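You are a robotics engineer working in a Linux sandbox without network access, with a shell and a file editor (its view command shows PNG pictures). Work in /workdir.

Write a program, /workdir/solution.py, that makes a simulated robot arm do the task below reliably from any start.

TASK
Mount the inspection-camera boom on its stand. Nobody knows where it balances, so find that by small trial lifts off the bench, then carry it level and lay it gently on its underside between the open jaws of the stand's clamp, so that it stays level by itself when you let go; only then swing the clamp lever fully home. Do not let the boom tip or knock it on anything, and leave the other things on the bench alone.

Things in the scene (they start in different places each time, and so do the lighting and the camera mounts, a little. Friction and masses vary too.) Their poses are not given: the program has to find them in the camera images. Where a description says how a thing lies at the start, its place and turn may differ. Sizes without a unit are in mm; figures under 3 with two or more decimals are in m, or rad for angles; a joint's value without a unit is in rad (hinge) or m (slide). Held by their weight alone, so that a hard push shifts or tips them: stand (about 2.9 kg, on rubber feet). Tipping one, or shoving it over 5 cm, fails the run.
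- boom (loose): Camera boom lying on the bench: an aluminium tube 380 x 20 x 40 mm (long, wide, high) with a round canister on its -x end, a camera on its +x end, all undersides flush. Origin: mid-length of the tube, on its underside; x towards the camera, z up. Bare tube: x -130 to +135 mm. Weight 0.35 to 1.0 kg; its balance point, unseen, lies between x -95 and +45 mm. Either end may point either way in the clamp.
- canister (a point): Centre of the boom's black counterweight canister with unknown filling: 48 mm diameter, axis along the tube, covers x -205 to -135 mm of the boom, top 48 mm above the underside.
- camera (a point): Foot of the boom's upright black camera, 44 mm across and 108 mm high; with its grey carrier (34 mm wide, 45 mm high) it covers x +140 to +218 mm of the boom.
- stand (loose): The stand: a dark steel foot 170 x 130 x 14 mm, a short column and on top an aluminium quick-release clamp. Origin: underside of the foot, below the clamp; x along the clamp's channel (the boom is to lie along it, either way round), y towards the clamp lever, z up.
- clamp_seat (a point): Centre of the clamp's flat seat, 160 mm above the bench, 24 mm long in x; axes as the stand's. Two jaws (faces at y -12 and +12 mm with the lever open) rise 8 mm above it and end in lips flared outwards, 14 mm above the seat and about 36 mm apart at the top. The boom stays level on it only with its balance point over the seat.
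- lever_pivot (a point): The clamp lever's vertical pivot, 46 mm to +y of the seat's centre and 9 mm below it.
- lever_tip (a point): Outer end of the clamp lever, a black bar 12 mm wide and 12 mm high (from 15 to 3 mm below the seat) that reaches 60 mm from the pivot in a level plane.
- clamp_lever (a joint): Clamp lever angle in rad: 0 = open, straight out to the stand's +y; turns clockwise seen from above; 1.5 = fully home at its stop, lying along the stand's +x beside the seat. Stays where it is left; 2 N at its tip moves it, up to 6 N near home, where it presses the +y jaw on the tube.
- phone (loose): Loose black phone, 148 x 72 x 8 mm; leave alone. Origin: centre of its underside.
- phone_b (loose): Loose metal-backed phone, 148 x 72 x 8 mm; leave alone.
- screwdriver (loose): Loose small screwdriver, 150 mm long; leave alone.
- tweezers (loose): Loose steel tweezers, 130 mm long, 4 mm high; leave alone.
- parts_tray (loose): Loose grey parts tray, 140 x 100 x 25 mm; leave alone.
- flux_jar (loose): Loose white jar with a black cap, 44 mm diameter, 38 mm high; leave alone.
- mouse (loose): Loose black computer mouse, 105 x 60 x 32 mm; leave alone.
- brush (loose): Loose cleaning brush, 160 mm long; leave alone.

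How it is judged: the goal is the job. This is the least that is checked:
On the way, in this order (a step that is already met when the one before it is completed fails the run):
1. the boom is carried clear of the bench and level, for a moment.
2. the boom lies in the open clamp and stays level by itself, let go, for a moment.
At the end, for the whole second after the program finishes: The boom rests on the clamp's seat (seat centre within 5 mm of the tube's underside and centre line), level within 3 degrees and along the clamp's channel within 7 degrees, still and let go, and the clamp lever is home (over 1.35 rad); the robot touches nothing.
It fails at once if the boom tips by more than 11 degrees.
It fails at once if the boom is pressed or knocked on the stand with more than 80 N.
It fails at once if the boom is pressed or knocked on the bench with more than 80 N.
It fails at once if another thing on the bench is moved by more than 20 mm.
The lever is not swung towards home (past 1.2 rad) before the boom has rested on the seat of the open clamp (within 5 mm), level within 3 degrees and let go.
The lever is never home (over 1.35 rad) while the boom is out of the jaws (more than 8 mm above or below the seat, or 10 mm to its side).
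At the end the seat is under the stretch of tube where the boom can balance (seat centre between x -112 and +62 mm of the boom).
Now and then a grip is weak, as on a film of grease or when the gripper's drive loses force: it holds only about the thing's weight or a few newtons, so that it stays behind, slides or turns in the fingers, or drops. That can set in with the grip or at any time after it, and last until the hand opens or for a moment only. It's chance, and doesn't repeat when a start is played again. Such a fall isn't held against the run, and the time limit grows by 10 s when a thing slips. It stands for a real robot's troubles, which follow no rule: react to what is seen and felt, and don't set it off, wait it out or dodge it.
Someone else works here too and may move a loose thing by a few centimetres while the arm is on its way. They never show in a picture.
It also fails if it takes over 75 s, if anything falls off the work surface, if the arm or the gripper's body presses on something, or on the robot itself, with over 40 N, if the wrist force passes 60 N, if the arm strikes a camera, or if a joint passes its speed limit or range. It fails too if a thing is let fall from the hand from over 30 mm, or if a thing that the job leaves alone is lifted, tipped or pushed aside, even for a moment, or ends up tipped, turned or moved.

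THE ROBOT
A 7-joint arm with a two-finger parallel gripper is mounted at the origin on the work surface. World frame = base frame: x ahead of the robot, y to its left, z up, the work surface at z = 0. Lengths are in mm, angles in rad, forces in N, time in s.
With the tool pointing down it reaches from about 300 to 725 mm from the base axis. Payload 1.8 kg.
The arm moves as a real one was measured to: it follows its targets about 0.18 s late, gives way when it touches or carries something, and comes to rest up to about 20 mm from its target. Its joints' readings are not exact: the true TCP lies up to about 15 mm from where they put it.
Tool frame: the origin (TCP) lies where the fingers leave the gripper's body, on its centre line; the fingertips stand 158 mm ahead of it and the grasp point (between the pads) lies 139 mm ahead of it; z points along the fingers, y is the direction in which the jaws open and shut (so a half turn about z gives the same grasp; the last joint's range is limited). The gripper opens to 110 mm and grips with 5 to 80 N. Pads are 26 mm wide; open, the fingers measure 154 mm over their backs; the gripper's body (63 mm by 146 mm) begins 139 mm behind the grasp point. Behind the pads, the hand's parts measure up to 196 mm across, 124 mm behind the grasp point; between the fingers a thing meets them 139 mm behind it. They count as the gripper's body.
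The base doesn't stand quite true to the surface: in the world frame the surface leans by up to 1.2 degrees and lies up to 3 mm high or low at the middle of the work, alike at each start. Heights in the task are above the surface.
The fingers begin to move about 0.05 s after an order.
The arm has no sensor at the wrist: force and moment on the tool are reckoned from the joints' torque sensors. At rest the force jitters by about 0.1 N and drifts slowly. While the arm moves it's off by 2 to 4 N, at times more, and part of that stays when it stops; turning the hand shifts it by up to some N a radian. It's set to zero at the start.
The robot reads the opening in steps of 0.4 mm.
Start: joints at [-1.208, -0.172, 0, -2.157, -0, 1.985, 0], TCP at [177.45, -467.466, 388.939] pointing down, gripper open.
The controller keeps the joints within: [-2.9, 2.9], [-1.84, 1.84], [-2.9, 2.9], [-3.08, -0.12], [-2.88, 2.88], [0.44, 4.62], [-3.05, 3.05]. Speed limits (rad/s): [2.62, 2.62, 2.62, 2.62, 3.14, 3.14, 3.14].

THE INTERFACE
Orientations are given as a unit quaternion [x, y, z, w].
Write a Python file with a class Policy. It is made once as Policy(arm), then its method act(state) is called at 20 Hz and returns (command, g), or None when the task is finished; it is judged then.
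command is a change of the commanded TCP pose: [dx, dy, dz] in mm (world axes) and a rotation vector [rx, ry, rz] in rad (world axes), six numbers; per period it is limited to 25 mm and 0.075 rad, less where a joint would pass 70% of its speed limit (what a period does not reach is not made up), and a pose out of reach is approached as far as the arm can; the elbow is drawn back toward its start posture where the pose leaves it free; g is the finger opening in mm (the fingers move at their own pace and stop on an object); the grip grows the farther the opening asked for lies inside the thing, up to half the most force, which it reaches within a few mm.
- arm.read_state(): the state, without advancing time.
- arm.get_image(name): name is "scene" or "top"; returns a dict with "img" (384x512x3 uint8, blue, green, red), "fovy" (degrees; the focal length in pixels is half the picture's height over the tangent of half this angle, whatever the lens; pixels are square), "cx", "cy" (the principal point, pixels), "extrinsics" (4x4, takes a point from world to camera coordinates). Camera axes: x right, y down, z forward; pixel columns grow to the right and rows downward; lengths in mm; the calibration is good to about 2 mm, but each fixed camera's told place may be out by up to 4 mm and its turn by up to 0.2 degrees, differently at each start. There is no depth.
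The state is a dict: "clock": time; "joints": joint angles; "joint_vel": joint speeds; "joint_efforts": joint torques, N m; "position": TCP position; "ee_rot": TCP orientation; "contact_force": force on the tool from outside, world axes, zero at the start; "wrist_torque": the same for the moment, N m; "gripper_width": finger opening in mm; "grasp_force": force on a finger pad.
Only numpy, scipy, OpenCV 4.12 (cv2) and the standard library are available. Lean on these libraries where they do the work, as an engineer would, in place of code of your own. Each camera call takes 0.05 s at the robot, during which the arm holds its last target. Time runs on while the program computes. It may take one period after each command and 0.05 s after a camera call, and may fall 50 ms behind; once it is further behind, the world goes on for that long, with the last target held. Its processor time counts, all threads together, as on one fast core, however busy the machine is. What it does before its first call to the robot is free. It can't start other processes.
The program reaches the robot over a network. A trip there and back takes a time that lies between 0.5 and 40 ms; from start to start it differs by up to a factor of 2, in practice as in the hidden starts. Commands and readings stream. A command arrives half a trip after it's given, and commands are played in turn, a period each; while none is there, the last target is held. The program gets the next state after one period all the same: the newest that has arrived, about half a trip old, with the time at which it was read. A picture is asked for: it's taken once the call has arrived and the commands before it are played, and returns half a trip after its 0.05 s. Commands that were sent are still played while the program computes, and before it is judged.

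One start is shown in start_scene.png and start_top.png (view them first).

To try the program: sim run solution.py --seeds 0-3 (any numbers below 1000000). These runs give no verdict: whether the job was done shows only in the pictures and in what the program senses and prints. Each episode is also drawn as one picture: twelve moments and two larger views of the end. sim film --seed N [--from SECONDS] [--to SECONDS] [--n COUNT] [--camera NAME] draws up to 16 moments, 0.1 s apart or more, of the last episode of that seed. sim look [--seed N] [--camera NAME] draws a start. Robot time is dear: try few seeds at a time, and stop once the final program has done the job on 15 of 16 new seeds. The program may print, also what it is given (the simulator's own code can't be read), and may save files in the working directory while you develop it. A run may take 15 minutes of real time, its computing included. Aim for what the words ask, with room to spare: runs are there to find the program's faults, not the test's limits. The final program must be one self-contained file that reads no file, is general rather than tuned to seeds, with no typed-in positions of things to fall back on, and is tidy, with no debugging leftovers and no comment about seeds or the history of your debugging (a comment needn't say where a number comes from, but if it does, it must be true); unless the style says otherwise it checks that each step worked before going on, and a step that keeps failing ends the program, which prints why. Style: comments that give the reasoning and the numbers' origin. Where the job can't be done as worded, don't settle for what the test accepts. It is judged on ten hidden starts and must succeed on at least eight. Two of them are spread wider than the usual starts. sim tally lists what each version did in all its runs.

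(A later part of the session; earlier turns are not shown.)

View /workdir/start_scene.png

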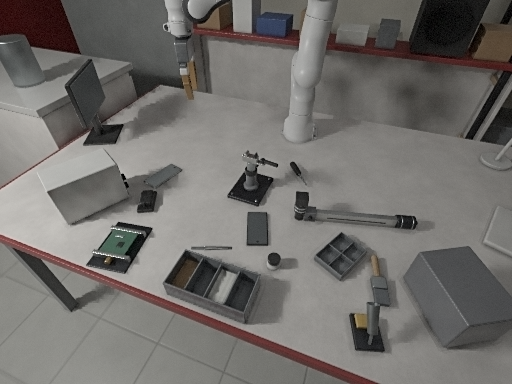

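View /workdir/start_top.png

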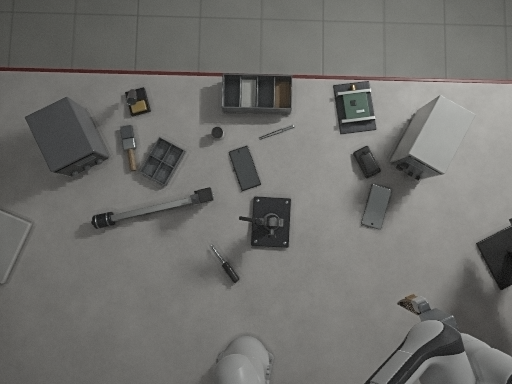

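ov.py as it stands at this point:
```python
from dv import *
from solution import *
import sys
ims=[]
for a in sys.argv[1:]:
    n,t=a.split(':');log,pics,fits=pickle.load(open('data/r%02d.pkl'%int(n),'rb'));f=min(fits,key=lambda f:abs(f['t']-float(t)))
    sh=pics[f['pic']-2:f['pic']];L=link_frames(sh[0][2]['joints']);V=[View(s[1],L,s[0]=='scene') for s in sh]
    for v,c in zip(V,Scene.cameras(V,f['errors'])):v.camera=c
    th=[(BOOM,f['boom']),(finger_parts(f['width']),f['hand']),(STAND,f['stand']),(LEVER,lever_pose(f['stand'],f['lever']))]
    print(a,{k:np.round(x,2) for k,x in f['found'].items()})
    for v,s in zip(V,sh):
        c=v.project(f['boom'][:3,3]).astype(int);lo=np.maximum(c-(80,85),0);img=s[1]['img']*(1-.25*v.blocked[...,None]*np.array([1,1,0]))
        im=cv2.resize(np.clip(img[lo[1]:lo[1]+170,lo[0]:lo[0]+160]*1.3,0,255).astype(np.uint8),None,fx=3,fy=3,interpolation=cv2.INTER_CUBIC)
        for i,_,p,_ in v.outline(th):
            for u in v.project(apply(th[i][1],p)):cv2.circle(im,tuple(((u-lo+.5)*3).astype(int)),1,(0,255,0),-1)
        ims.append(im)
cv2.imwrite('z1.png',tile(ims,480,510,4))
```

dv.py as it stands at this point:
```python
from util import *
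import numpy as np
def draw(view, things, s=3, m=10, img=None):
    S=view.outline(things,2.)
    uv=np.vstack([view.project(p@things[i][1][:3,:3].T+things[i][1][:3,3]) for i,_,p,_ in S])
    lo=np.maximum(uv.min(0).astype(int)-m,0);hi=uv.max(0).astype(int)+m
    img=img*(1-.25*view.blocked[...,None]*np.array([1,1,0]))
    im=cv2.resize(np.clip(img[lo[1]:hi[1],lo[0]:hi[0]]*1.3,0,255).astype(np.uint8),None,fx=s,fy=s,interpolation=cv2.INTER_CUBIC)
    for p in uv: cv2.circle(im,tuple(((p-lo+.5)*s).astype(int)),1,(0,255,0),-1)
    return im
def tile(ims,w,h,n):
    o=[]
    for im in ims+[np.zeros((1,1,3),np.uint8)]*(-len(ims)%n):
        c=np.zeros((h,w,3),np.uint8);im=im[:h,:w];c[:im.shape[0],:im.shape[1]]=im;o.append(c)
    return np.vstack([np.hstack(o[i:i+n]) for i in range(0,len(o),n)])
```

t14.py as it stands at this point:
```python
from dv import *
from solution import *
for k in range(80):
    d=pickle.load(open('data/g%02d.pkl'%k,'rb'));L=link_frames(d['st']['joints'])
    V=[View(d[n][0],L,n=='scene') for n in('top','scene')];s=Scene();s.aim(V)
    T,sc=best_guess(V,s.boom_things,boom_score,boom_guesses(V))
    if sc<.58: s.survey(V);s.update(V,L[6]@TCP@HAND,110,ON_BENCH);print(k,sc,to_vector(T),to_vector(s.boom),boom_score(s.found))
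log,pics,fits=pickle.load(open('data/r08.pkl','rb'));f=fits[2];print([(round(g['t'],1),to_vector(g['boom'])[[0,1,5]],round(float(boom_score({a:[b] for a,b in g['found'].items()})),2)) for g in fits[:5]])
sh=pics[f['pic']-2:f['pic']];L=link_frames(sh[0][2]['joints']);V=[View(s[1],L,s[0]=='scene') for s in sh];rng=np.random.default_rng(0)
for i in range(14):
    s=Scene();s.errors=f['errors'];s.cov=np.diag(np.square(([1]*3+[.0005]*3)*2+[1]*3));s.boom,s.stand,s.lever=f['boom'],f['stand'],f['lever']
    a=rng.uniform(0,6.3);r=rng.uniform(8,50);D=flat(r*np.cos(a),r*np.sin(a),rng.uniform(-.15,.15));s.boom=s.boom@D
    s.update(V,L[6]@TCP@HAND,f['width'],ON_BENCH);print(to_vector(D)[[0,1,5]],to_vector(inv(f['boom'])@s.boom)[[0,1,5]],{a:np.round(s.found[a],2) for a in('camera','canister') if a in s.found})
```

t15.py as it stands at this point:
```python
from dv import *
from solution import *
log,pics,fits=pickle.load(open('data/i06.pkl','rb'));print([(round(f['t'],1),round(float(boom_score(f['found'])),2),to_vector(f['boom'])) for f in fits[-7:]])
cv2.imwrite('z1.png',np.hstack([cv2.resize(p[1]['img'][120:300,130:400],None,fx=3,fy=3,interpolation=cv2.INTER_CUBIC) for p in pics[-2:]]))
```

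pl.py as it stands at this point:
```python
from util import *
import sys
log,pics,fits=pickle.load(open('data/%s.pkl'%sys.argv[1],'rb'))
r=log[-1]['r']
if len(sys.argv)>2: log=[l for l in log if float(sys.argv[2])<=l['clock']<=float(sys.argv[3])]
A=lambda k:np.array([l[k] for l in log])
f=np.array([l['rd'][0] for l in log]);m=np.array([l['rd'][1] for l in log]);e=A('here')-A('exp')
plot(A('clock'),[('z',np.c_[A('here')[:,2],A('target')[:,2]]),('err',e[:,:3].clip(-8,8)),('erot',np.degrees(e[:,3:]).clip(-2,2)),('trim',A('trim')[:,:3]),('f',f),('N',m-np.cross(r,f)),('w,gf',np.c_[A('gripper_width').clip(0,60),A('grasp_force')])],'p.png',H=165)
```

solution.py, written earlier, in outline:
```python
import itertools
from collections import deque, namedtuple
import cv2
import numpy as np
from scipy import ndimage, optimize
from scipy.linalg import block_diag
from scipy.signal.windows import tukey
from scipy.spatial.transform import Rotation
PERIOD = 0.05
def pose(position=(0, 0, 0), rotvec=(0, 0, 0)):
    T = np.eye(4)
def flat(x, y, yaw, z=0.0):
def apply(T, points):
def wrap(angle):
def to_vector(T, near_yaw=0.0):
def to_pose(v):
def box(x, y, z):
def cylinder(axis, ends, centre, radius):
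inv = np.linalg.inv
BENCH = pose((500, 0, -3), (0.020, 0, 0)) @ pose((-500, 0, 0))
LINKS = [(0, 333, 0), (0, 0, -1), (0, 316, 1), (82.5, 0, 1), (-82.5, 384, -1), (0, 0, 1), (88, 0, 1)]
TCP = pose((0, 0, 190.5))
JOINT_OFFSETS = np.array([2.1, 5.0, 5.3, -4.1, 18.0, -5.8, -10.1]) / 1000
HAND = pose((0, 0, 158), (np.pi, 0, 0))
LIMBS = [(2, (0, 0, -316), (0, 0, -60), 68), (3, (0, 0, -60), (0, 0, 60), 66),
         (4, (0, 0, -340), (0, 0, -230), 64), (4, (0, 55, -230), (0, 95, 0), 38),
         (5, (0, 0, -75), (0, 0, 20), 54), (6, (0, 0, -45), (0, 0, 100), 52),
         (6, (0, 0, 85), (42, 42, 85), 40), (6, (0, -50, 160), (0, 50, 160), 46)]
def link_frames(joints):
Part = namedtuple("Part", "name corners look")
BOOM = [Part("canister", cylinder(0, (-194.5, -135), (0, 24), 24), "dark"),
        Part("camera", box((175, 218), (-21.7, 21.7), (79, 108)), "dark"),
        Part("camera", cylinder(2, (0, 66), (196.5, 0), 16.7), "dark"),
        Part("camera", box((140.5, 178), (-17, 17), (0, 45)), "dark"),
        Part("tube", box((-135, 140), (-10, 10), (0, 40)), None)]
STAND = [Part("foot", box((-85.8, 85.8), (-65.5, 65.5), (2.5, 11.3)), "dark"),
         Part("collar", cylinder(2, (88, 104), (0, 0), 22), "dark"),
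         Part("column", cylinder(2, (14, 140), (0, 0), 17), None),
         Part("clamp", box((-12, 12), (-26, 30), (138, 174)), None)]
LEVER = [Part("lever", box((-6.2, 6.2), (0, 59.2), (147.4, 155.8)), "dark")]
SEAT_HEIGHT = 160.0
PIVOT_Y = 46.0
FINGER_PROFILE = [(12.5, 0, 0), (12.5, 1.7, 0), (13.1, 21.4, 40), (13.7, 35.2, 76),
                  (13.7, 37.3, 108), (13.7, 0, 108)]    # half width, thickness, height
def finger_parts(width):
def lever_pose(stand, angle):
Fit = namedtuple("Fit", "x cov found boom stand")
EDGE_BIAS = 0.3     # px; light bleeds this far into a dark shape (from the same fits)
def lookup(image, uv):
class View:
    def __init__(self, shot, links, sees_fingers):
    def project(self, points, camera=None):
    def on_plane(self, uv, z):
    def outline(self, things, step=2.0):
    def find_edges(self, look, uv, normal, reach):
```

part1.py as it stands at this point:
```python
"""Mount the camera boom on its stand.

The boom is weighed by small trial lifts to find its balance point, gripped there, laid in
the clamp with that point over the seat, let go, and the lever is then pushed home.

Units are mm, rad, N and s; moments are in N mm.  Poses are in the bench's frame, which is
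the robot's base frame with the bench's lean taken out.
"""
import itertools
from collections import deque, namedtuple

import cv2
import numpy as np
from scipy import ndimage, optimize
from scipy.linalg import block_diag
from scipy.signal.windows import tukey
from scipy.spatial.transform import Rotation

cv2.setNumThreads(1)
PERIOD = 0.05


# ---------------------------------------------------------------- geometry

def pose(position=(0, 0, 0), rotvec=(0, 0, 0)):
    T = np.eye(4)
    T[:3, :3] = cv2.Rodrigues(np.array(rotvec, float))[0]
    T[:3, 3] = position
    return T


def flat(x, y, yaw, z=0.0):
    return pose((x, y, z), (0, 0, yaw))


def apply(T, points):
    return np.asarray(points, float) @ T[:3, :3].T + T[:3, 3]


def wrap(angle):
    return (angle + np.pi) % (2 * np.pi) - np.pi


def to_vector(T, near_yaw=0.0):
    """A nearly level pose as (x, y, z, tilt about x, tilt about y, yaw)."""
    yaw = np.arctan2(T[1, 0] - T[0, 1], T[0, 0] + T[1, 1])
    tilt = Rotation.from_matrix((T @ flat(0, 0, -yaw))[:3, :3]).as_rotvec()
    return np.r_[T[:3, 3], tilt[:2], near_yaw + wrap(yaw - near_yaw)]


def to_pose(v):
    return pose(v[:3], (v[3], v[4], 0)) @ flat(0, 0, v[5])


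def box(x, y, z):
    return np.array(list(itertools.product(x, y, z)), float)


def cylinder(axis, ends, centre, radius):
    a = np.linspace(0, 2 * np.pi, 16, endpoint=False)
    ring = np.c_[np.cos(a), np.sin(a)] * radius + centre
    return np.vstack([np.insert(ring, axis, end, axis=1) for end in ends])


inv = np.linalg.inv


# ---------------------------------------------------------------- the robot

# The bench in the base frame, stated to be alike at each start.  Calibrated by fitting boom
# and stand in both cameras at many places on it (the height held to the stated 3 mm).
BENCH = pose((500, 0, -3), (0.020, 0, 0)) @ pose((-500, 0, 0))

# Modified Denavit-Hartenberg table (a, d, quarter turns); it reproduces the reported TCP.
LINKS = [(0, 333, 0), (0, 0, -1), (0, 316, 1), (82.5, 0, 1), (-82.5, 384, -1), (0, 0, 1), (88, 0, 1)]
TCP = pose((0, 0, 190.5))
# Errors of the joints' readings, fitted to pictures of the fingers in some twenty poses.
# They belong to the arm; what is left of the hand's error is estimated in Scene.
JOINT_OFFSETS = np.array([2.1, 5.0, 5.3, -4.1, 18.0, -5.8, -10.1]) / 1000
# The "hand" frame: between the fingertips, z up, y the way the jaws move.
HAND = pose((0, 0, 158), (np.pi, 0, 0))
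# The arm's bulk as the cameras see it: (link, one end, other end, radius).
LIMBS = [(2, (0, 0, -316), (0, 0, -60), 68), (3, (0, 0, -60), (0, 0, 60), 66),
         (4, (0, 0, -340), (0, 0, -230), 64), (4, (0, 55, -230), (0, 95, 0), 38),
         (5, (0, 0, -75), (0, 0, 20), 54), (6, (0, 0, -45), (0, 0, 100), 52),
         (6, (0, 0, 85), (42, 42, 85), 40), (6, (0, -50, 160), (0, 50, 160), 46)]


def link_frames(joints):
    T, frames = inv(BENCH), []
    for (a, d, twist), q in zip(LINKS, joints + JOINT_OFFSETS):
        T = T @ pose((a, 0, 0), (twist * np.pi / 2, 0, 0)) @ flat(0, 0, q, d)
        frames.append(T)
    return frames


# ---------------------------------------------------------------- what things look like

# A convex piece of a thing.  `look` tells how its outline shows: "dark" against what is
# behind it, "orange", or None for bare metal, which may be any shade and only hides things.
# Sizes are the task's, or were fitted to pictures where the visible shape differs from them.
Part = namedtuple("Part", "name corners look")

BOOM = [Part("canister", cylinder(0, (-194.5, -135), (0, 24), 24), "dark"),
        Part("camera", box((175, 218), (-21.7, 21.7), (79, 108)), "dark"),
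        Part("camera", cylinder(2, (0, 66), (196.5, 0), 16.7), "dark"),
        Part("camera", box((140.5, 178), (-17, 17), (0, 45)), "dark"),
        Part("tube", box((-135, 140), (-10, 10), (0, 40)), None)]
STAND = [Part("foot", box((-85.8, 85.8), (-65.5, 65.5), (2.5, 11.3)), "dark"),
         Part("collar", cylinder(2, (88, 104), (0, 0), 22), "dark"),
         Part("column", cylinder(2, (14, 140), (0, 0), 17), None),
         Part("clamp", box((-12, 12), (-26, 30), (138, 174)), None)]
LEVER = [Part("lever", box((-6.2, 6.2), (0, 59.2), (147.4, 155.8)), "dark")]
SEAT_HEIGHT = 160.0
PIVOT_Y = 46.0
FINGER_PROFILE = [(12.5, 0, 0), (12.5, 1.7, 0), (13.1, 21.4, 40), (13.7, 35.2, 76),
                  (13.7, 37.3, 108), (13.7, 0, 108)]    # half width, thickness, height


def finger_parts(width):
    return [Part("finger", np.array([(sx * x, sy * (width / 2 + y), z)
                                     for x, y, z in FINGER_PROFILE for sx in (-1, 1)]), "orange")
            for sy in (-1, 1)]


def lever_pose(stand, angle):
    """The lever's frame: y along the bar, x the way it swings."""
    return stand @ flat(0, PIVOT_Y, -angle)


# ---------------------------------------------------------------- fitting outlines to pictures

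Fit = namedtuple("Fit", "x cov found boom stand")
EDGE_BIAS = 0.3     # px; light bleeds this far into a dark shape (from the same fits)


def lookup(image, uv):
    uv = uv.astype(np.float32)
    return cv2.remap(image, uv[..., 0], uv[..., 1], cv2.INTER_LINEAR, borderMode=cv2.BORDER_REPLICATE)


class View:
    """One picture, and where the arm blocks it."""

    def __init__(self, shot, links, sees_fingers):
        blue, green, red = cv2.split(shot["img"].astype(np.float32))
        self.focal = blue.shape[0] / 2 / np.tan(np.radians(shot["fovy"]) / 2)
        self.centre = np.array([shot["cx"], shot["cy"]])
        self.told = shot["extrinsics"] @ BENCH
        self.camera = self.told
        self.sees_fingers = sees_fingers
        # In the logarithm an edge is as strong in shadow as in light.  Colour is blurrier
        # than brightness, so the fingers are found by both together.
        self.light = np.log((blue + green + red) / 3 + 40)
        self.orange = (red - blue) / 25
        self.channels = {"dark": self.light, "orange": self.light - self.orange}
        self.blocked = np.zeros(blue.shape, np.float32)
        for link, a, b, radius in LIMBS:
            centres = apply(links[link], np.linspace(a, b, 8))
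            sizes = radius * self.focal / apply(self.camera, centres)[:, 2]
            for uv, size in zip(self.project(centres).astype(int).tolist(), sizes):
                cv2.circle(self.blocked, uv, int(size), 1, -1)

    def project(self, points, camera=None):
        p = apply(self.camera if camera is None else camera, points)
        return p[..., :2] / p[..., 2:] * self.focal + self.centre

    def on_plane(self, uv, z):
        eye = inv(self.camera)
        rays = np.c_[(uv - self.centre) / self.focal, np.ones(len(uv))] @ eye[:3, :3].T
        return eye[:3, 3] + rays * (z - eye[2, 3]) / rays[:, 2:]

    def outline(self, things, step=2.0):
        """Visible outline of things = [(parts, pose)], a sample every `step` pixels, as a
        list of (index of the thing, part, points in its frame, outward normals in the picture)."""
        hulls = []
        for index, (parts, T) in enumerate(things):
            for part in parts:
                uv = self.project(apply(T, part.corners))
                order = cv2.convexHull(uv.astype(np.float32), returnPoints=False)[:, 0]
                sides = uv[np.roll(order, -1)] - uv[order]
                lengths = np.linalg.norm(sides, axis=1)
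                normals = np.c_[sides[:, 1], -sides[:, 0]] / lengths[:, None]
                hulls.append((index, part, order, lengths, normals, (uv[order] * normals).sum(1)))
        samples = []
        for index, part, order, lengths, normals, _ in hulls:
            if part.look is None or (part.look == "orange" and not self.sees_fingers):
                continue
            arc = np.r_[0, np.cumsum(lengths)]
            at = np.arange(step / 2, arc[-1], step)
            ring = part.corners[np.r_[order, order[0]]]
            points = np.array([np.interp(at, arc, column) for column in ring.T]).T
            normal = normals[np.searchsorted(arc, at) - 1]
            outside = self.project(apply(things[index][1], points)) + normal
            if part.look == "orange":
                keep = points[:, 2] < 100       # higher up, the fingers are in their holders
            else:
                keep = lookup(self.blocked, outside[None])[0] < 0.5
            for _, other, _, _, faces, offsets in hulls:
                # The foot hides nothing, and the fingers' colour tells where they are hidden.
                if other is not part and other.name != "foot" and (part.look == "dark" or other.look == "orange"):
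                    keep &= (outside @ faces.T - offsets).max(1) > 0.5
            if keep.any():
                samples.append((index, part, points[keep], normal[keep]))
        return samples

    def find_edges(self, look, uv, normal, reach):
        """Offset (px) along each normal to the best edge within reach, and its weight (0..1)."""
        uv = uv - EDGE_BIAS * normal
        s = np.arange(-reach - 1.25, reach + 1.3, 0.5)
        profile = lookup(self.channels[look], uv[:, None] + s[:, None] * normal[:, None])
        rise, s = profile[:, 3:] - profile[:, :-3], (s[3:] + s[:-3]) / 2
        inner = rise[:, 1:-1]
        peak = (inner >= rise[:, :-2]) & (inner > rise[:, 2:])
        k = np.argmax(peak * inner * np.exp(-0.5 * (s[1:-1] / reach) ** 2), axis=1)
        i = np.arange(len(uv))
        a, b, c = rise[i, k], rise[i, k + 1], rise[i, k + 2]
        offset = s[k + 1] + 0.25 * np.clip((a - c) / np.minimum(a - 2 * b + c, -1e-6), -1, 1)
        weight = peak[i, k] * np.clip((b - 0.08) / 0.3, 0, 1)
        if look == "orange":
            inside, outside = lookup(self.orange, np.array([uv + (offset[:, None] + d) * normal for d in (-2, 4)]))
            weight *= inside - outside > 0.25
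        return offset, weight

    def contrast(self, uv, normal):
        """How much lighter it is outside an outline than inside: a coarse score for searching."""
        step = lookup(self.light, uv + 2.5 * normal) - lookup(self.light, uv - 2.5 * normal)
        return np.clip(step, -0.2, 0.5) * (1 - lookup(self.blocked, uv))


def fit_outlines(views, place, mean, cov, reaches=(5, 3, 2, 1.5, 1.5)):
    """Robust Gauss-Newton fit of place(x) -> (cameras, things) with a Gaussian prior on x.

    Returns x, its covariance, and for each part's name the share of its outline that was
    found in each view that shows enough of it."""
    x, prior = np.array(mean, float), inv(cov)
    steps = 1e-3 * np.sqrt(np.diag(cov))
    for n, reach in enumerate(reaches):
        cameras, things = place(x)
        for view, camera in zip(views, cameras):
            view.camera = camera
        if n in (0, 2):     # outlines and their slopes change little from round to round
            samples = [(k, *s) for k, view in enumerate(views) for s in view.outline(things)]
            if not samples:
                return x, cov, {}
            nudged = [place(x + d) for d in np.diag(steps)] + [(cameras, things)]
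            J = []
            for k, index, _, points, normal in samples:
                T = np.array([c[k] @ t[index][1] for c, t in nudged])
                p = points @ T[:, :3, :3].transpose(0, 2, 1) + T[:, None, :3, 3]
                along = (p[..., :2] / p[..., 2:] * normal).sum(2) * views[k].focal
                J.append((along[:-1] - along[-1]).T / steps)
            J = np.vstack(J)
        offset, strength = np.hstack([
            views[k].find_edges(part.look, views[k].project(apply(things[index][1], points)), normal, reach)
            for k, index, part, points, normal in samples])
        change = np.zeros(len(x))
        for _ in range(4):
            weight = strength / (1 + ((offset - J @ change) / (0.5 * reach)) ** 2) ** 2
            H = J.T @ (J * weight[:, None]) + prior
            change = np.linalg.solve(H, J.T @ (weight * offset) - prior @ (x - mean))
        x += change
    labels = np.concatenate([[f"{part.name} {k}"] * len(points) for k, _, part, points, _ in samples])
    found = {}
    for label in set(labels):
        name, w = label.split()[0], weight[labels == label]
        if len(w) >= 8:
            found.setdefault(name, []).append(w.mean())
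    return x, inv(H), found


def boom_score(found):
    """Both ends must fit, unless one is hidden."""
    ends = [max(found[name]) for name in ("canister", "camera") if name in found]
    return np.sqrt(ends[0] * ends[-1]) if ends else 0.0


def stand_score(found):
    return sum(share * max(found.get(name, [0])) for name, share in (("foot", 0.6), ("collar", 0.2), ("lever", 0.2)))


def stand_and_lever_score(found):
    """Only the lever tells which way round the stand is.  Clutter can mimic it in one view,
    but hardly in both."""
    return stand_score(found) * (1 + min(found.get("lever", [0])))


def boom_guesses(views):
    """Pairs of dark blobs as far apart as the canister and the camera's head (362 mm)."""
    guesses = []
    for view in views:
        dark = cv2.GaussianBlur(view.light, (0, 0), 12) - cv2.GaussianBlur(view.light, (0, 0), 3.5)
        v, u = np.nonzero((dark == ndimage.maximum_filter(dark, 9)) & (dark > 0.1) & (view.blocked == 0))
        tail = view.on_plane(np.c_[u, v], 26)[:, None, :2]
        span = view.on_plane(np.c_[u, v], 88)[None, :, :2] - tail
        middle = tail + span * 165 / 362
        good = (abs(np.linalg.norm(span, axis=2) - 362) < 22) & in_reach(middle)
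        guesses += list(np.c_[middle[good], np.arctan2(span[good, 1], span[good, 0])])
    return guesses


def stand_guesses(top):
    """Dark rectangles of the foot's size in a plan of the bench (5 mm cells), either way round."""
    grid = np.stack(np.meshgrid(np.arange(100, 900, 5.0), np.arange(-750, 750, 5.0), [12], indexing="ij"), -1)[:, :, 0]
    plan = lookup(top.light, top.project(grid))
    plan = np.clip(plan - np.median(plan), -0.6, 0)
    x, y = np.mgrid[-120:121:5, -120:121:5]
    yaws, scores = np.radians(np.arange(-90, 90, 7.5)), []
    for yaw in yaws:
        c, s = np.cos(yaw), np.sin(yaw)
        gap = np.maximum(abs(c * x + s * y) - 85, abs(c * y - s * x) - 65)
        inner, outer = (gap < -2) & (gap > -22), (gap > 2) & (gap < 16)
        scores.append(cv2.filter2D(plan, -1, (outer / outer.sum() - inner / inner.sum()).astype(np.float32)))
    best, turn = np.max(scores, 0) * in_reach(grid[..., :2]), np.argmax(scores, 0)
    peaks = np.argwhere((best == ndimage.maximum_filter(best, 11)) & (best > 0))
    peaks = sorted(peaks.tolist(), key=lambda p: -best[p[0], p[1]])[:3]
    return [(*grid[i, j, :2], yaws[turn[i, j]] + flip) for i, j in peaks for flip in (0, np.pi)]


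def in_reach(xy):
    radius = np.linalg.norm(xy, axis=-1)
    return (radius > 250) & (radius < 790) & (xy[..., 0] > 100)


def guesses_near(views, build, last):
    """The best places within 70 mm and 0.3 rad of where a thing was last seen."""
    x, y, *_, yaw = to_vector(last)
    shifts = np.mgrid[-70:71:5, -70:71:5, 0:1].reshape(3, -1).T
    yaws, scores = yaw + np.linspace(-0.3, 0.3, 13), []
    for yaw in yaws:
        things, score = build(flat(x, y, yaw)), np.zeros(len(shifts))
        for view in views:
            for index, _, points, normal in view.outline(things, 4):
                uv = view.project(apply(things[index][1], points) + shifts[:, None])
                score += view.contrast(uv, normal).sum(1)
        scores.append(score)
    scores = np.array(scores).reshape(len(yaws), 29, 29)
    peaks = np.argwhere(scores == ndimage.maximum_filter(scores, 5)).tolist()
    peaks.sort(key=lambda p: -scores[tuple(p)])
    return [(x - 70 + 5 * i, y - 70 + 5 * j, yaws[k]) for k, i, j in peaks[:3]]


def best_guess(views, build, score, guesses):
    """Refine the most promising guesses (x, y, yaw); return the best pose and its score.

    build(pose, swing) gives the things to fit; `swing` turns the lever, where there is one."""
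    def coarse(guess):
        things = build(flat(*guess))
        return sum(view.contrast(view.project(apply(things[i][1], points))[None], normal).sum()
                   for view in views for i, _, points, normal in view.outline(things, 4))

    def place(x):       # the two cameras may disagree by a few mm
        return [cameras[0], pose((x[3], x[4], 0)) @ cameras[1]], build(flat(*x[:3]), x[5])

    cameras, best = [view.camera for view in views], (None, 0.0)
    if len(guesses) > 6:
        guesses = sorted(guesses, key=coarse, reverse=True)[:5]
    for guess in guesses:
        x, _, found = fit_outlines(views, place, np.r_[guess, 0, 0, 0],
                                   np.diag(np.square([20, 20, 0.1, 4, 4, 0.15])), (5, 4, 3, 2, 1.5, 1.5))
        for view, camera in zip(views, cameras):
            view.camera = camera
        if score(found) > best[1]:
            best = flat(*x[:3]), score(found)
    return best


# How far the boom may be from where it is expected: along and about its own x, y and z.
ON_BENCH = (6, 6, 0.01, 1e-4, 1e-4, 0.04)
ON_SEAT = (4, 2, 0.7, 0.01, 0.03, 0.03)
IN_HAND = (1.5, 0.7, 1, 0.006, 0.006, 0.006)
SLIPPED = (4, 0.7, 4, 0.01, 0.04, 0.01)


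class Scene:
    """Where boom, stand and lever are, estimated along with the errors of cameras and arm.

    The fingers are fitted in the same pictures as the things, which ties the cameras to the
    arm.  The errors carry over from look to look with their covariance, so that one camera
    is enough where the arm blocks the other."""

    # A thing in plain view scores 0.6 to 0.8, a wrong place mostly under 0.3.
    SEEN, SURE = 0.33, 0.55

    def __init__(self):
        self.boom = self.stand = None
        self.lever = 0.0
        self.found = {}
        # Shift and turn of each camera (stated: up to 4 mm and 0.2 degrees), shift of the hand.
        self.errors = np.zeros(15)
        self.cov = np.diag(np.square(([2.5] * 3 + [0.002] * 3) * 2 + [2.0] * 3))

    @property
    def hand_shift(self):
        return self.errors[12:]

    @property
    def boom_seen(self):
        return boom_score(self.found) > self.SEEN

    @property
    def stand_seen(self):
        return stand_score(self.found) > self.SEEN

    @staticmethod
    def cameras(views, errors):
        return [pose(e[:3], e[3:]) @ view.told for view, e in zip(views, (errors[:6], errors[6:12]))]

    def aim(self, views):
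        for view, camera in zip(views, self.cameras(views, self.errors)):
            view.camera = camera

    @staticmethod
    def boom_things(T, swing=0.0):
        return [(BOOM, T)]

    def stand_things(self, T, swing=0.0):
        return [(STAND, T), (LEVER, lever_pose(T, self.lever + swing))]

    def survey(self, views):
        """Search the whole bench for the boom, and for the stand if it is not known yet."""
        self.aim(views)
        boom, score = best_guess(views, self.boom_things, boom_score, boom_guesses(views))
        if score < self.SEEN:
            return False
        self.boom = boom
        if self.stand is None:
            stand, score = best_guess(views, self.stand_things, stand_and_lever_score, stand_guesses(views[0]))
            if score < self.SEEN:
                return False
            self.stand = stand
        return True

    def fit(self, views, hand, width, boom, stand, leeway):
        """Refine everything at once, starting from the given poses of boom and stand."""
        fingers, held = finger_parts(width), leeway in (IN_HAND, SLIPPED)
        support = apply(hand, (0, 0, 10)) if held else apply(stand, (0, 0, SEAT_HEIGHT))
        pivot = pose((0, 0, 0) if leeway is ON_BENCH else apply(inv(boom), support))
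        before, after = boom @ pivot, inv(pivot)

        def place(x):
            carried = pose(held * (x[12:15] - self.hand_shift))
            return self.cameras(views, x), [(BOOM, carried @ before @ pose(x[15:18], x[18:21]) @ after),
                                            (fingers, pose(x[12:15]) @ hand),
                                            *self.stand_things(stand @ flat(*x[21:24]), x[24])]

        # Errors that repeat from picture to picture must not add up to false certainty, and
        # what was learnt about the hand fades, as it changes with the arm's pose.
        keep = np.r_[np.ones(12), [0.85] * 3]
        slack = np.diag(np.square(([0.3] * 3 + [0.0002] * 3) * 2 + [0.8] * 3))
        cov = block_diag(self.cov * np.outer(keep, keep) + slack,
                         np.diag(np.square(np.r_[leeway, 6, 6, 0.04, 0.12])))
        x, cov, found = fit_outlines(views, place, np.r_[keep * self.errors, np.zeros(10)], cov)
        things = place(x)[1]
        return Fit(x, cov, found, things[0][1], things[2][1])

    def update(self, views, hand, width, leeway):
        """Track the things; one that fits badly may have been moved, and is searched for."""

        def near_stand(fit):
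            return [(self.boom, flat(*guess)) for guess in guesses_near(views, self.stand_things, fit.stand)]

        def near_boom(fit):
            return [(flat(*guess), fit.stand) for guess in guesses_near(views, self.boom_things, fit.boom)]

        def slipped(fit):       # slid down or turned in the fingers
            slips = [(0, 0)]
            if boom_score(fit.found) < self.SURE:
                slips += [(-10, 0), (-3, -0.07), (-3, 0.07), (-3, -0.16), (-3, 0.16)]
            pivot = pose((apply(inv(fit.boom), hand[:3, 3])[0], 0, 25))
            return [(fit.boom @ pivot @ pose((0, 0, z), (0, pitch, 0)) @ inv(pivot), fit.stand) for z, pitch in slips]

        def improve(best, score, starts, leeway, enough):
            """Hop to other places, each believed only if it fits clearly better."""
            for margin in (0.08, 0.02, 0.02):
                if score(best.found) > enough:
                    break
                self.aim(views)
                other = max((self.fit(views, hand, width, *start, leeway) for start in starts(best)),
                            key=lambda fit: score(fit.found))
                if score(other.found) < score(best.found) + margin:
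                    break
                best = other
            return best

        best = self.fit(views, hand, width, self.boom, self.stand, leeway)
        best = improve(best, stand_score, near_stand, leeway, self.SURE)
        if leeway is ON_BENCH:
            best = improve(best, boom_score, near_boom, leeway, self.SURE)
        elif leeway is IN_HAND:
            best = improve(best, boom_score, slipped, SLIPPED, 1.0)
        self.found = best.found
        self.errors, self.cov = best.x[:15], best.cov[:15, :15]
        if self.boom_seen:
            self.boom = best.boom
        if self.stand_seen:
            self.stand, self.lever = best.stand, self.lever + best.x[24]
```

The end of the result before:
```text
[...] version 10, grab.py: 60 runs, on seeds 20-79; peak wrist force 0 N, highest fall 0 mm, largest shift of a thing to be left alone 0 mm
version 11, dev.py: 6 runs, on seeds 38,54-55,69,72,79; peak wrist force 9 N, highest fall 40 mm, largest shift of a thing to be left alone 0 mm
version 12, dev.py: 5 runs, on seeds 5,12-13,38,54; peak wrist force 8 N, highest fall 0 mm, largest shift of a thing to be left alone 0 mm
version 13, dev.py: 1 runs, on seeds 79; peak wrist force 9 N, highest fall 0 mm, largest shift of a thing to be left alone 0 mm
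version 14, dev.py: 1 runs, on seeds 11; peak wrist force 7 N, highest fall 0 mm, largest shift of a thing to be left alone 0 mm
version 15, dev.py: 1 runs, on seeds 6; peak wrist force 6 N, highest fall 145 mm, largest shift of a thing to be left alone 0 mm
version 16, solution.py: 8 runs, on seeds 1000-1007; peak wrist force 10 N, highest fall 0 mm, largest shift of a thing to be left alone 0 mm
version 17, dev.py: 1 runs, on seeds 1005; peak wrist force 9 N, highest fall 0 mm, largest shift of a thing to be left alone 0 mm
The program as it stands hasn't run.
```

```bash
cd /workdir && python3 ov.py 1005:32.5 1005:34.3 1005:37.1 1005:39.5
```

View /workdir/z1.png

```text
1005:32.5 {'finger': array([0.62]), 'foot': array([0.83, 0.83]), 'collar': array([0.11]), 'lever': array([0.63]), 'canister': array([0.75, 0.75]), 'camera': array([0.58])}
1005:34.3 {'finger': array([0.59]), 'foot': array([0.82, 0.83]), 'lever': array([0.62]), 'canister': array([0.5 , 0.71]), 'camera': array([0.47])}
1005:37.1 {'finger': array([0.6]), 'foot': array([0.84, 0.9 ]), 'lever': array([0.77]), 'canister': array([0.39, 0.57]), 'camera': array([0.55])}
1005:39.5 {'finger': array([0.71]), 'foot': array([0.86, 0.82]), 'lever': array([0.69]), 'camera': array([0.47, 0.57]), 'canister': array([0.36, 0.77])}
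```

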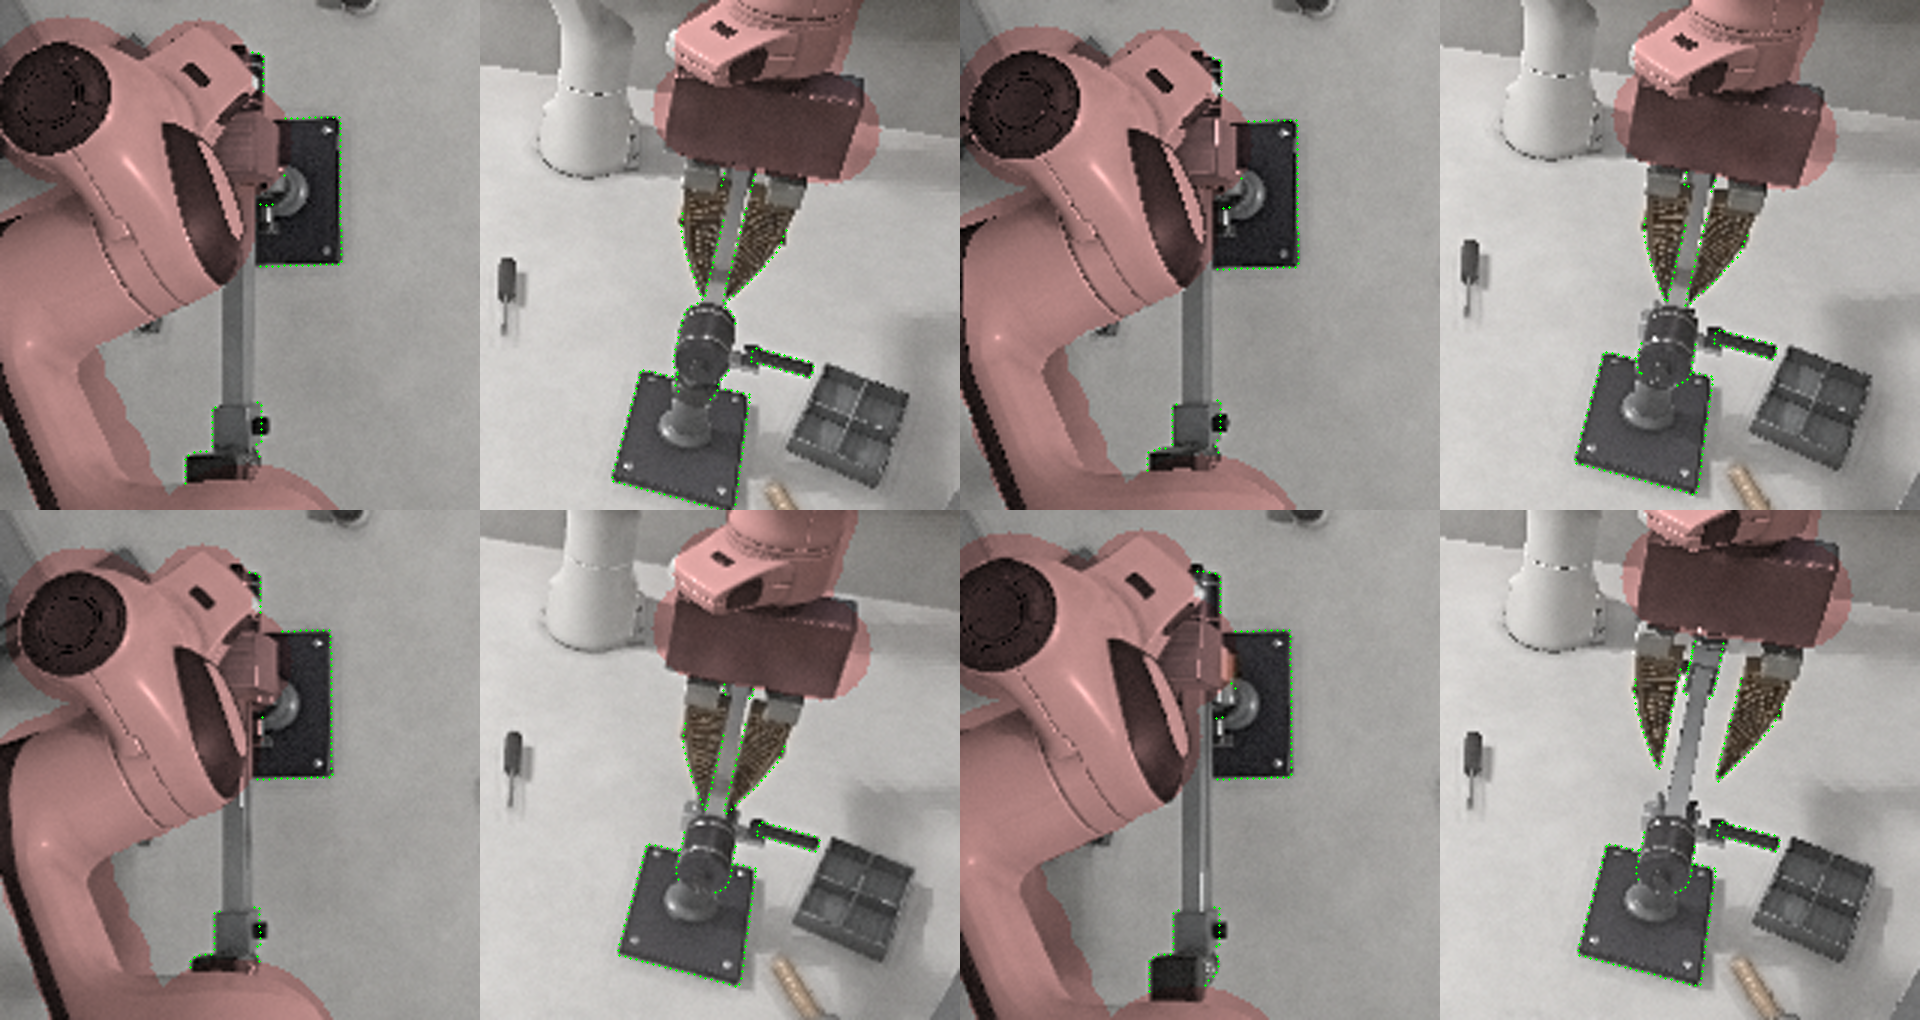

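```bash
cd /workdir && cat > t14.py <<'E'
from dv import *
from solution import *
np.set_printoptions(precision=1,suppress=True,linewidth=200)
log,pics,fits=pickle.load(open('data/r1005.pkl','rb'))
f=min(fits,key=lambda f:abs(f['t']-34.3))
sh=pics[f['pic']-2:f['pic']]
im=cv2.imread('pics/film_133_1005.png');print(im.shape)
imgs={'top':im[675:,:600],'scene':im[675:,600:]}
L=link_frames(sh[0][2]['joints'])
V=[View(dict(s[1],img=cv2.resize(imgs[s[0]],(512,384),interpolation=cv2.INTER_AREA)),L,s[0]=='scene') for s in sh]
D=np.array([1,1,1,57.3,57.3,57.3])
piv=pose((-80,0,25))
def place(x):
    return Scene.cameras(V,f['errors']+np.r_[x[12:14],0,0,0,0,x[14:16],np.zeros(7)]),[(BOOM,f['boom']@piv@pose(x[:3],x[3:6])@inv(piv)),(finger_parts(f['width']),f['hand']@pose(x[6:9],x[9:12])),(STAND,f['stand']),(LEVER,lever_pose(f['stand'],f['lever']))]
for p in (0,-.05,.05):
    x,c,fo=fit_outlines(V,place,np.r_[0,0,0,0,p,0,np.zeros(10)],np.diag(np.square([8,4,8,.02,.05,.02]*2+[1.5]*4)),(6,5,4,3,2,1.5,1.5))
    print(x[:6]*D,x[6:12]*D,x[12:],{k:np.round(v,2) for k,v in fo.items()})
a=[]
for s in sh:
    o=s[1]['img'];n=cv2.resize(imgs[s[0]],(512,384),interpolation=cv2.INTER_AREA)
    r=(slice(140,310),slice(80,240)) if s[0]=='top' else (slice(90,260),slice(260,420))
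    a+=[cv2.resize(np.clip(q[r]*1.3,0,255).astype(np.uint8),None,fx=3,fy=3,interpolation=cv2.INTER_CUBIC) for q in (o,n)]
cv2.imwrite('z1.png',np.hstack(a))
E
python3 t14.py
```

View /workdir/z1.png

```text
(1125, 1200, 3)
[ 1.1  0.8  3.5 -0.2  0.4 -0.7] [ 1.5 -1.9 -0.9  0.2 -0.4 -0. ] [-0.7  2.  -3.7  2.7] {'camera': array([0. , 0.6]), 'finger': array([0.7]), 'lever': array([0.1]), 'foot': array([0.1, 0.6]), 'canister': array([0.5])}
[ 2.2  1.5  3.4 -0.3 -2.3 -0.3] [ 1.5 -1.9 -0.9  0.3 -0.4 -0. ] [-0.2  2.  -3.6  2.7] {'camera': array([0.1, 0.5]), 'finger': array([0.7]), 'lever': array([0.1]), 'foot': array([0.1, 0.6]), 'canister': array([0.5])}
[ 1.   0.2  3.6 -0.3  1.5 -0.8] [ 1.5 -1.8 -0.8  0.2 -0.4 -0. ] [-1.2  2.1 -3.8  2.7] {'camera': array([0. , 0.6]), 'finger': array([0.7]), 'lever': array([0.1]), 'foot': array([0.1, 0.6]), 'canister': array([0.5])}
```

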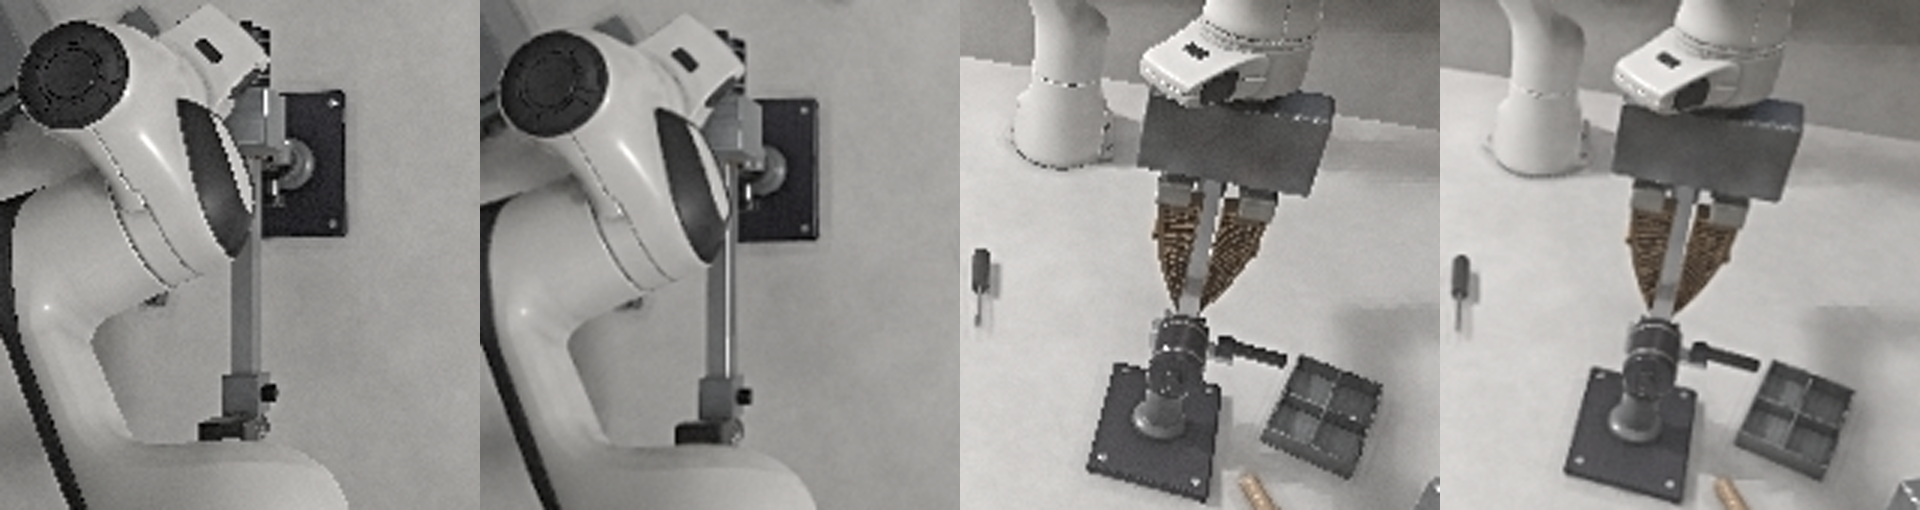

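```bash
cd /workdir && cat > t15.py <<'E'
from dv import *
from solution import *
import sys,glob
np.set_printoptions(precision=1,suppress=True,linewidth=200)
rng=np.random.default_rng(0)
def trial(n,idx,N=20,show=True):
    log,pics,fits=pickle.load(open('data/r%02d.pkl'%n,'rb'))
    for f in fits:
        if not(f['boom'][2,3]>100 and f['width']<22 and f['width']>10): continue
        sh=pics[f['pic']-2:f['pic']];L=link_frames(sh[0][2]['joints']);out=[]
        for k in range(N):
            V=[View(dict(s[1],img=np.clip(s[1]['img']+rng.normal(0,2,s[1]['img'].shape),0,255).astype(np.uint8)),L,s[0]=='scene') for s in sh]
            sc=Scene();sc.errors=f['errors'].copy();sc.cov=sc.cov*.15;sc.stand=f['stand'];sc.lever=f['lever']
            piv=inv(f['boom'])@f['hand']
            sc.boom=f['boom']@piv@pose(rng.normal(0,1,3),rng.normal(0,.004,3))@inv(piv)
            sc.update(V,L[6]@TCP@HAND,f['width'],IN_HAND)
            e=to_vector(inv(piv)@inv(f['boom'])@f['stand']@inv(sc.stand)@sc.boom@piv)*[1,1,1,57.3,57.3,57.3]
            out.append(np.r_[e,100*boom_score(sc.found)])
        out=np.array(out);bad=(np.abs(out[:,:3]).max(1)>3.5)|(abs(out[:,4])>1.2)|(out[:,6]<33)
        print(n,'%.1f z%.0f'%(f['t'],f['boom'][2,3]),'sd',out.std(0),'score',out[:,6].min().round(),out[:,6].mean().round(),'bad',bad.sum())
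        if show:
            for o in out[bad][:4]:print('    ',o)
for a in sys.argv[2:]: trial(int(a),0,int(sys.argv[1]))
E
python3 t15.py 40 1005; python3 pl.py r1005 33 38; ls data/r*.pkl | tr '\n' ' '
```

View /workdir/p.png

```text
1005 32.5 z204 sd [0.5 0.3 0.7 0.3 0.2 0.1 2.2] score 60.0 68.0 bad 0
1005 34.3 z181 sd [0.6 0.5 1.8 0.2 0.4 0.1 4.6] score 46.0 56.0 bad 3
     [ 0.6  1.1 -6.1 -0.1  1.9  0.2 68.3]
     [ 1.   0.8 -4.4 -0.1  1.7  0.2 69.3]
     [ 0.9  1.2 -7.8  0.2  0.6  0.1 58.1]
1005 37.1 z159 sd [0.4 0.5 1.1 0.2 0.2 0.1 3.3] score 47.0 56.0 bad 0
data/r00.pkl data/r01.pkl data/r02.pkl data/r03.pkl data/r04.pkl data/r05.pkl data/r06.pkl data/r07.pkl data/r08.pkl data/r09.pkl data/r10.pkl data/r1005.pkl data/r11.pkl data/r12.pkl data/r13.pkl data/r14.pkl data/r15.pkl data/r16.pkl data/r17.pkl data/r18.pkl data/r19.pkl data/r38.pkl data/r54.pkl data/r55.pkl data/r69.pkl data/r72.pkl data/r79.pkl
```

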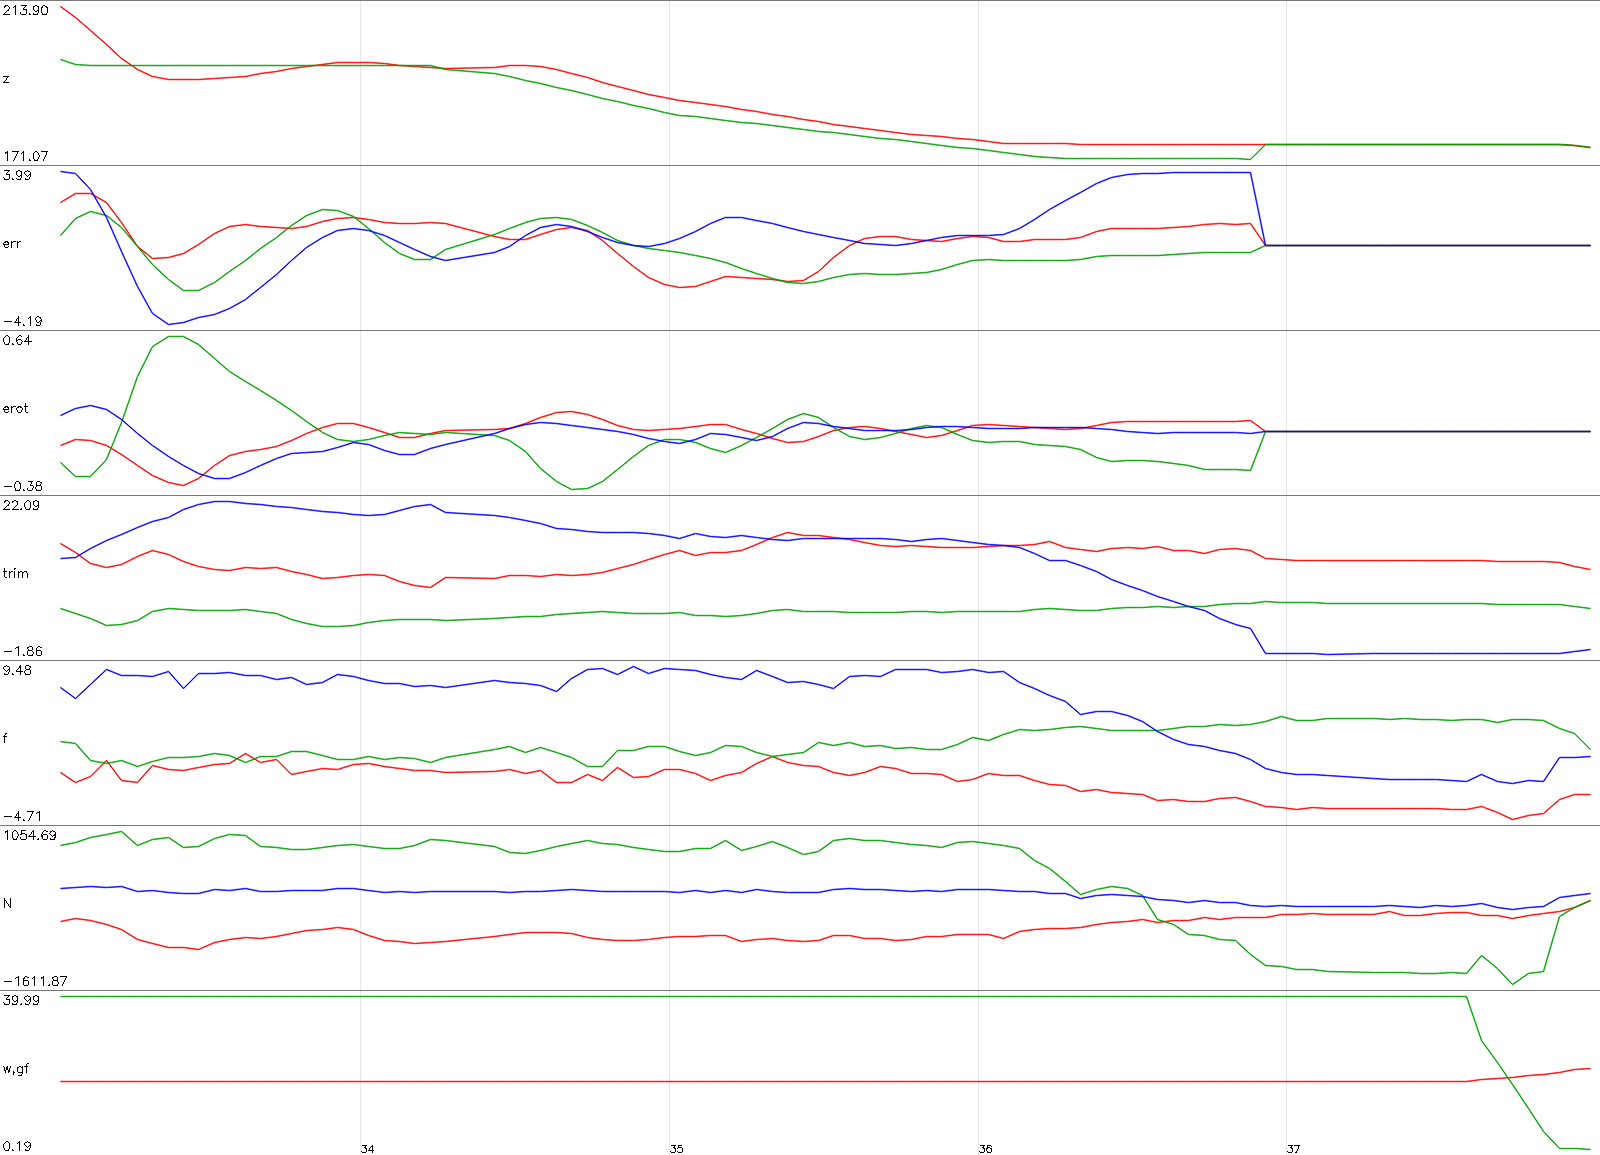

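```bash
cd /workdir && cp part1.py part1_v17.py && cp part2.py part2_v17.py && cat > t16.py <<'E'
# compare share score and total matched outline between the right fit and slipped fits
from dv import *
import solution as S
from solution import *
import sys,inspect
src=inspect.getsource(S.fit_outlines).replace("    return x, inv(H), found","    found['tot']=[sum(weight[labels==l].sum() for l in set(labels) if l.startswith(n)) for n in ('canister','camera')]\n    return x, inv(H), found")
exec(src,S.__dict__)
np.set_printoptions(precision=2,suppress=True,linewidth=200)
rng=np.random.default_rng(0);R=[]
for n in [1005]*6+[0,1,2,3,4,5,6,7,8,9,10,11,12,13,14,15,16,17,18,19,38,54,55,69,72,79]:
    log,pics,fits=pickle.load(open('data/r%02d.pkl'%n,'rb'))
    for f in fits:
        if not(f['boom'][2,3]>150 and f['width']<22 and f['width']>10): continue
        sh=pics[f['pic']-2:f['pic']];L=link_frames(sh[0][2]['joints'])
        V=[View(dict(s[1],img=np.clip(s[1]['img']+rng.normal(0,2,s[1]['img'].shape),0,255).astype(np.uint8)),L,s[0]=='scene') for s in sh]
        sc=Scene();sc.errors=f['errors'].copy();sc.cov=sc.cov*.15;sc.stand=f['stand'];sc.lever=f['lever']
        piv=inv(f['boom'])@f['hand'];H=L[6]@TCP@HAND
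        def fit(z,p,lw):
            r=sc.fit(V,H,f['width'],f['boom']@piv@pose(rng.normal(0,1,3)+(0,0,z),rng.normal(0,.004,3)+(0,p,0))@inv(piv),f['stand'],lw)
            e=to_vector(inv(piv)@inv(f['boom'])@f['stand']@inv(r.stand)@r.boom@piv)
            return boom_score(r.found),sum(r.found['tot']),(abs(e[2])>3.5 or abs(e[4])>.02)
        a=fit(0,0,IN_HAND)
        for z,p in [(0,0),(-10,0),(-3,-.07),(-3,.07),(-3,-.16),(-3,.16)]:
            R.append((n,0,*a,*fit(z,p,SLIPPED)))       # no slip, rival hypotheses
        for z,p in [(6,0),(10,0),(3,.05),(3,-.05),(2,.03)]:
            R.append((n,1,*fit(z,p,IN_HAND),*fit(0,0,SLIPPED)))   # a true slip: stale prior against the right place
R=np.array(R,float);np.save('t16.npy',R)
E
python3 t16.py; python3 - <<'E'
import numpy as np
R=np.load('/workdir/t16.npy');np.set_printoptions(precision=2,suppress=True,linewidth=200)
f=R[(R[:,1]==0)&(R[:,4]==0)&(R[:,7]==1)];t=R[(R[:,1]==1)&(R[:,4]==1)&(R[:,7]==0)]
print(len(f),len(t))
for m in (.04,.08,.12):print('share',m,(f[:,5]>f[:,2]+m).sum(),(t[:,5]>t[:,2]+m).mean())
for m in (1,1.05,1.1,1.15,1.2):print('total',m,(f[:,6]>f[:,3]*m).sum(),(t[:,6]>t[:,3]*m).mean())
print(f[np.argsort(-(f[:,5]-f[:,2]))[:8]]);print(f[np.argsort(-(f[:,6]/f[:,3]))[:8]])
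E
```

```text
262 452
share 0.04 6 0.8805309734513275
share 0.08 3 0.7057522123893806
share 0.12 1 0.504424778761062
total 1 15 0.9933628318584071
total 1.05 5 0.9646017699115044
total 1.1 1 0.9048672566371682
total 1.15 0 0.8119469026548672
total 1.2 0 0.7300884955752213
[[1005.      0.      0.51   28.37    0.      0.71   29.25    1.  ]
 [1005.      0.      0.53   28.85    0.      0.64   26.73    1.  ]
 [   7.      0.      0.56   58.99    0.      0.65   62.06    1.  ]
 [   7.      0.      0.56   58.99    0.      0.63   58.08    1.  ]
 [   8.      0.      0.57   64.46    0.      0.64   71.16    1.  ]
 [   7.      0.      0.56   58.99    0.      0.61   59.81    1.  ]
 [1005.      0.      0.65   40.5     0.      0.68   42.86    1.  ]
 [1005.      0.      0.56   27.68    0.      0.59   27.9     1.  ]]
[[   8.      0.      0.57   64.46    0.      0.64   71.16    1.  ]
 [  15.      0.      0.61   30.91    0.      0.61   32.96    1.  ]
 [1005.      0.      0.65   40.5     0.      0.68   42.86    1.  ]
 [   8.      0.      0.57   64.46    0.      0.61   68.16    1.  ]
 [   7.      0.      0.56   58.99    0.      0.65   62.06    1.  ]
 [1005.      0.      0.71   39.95    0.      0.7    41.61    1.  ]
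 [   0.      0.      0.59   36.76    0.      0.52   38.19    1.  ]
 [1005.      0.      0.51   28.37    0.      0.71   29.25    1.  ]]
```

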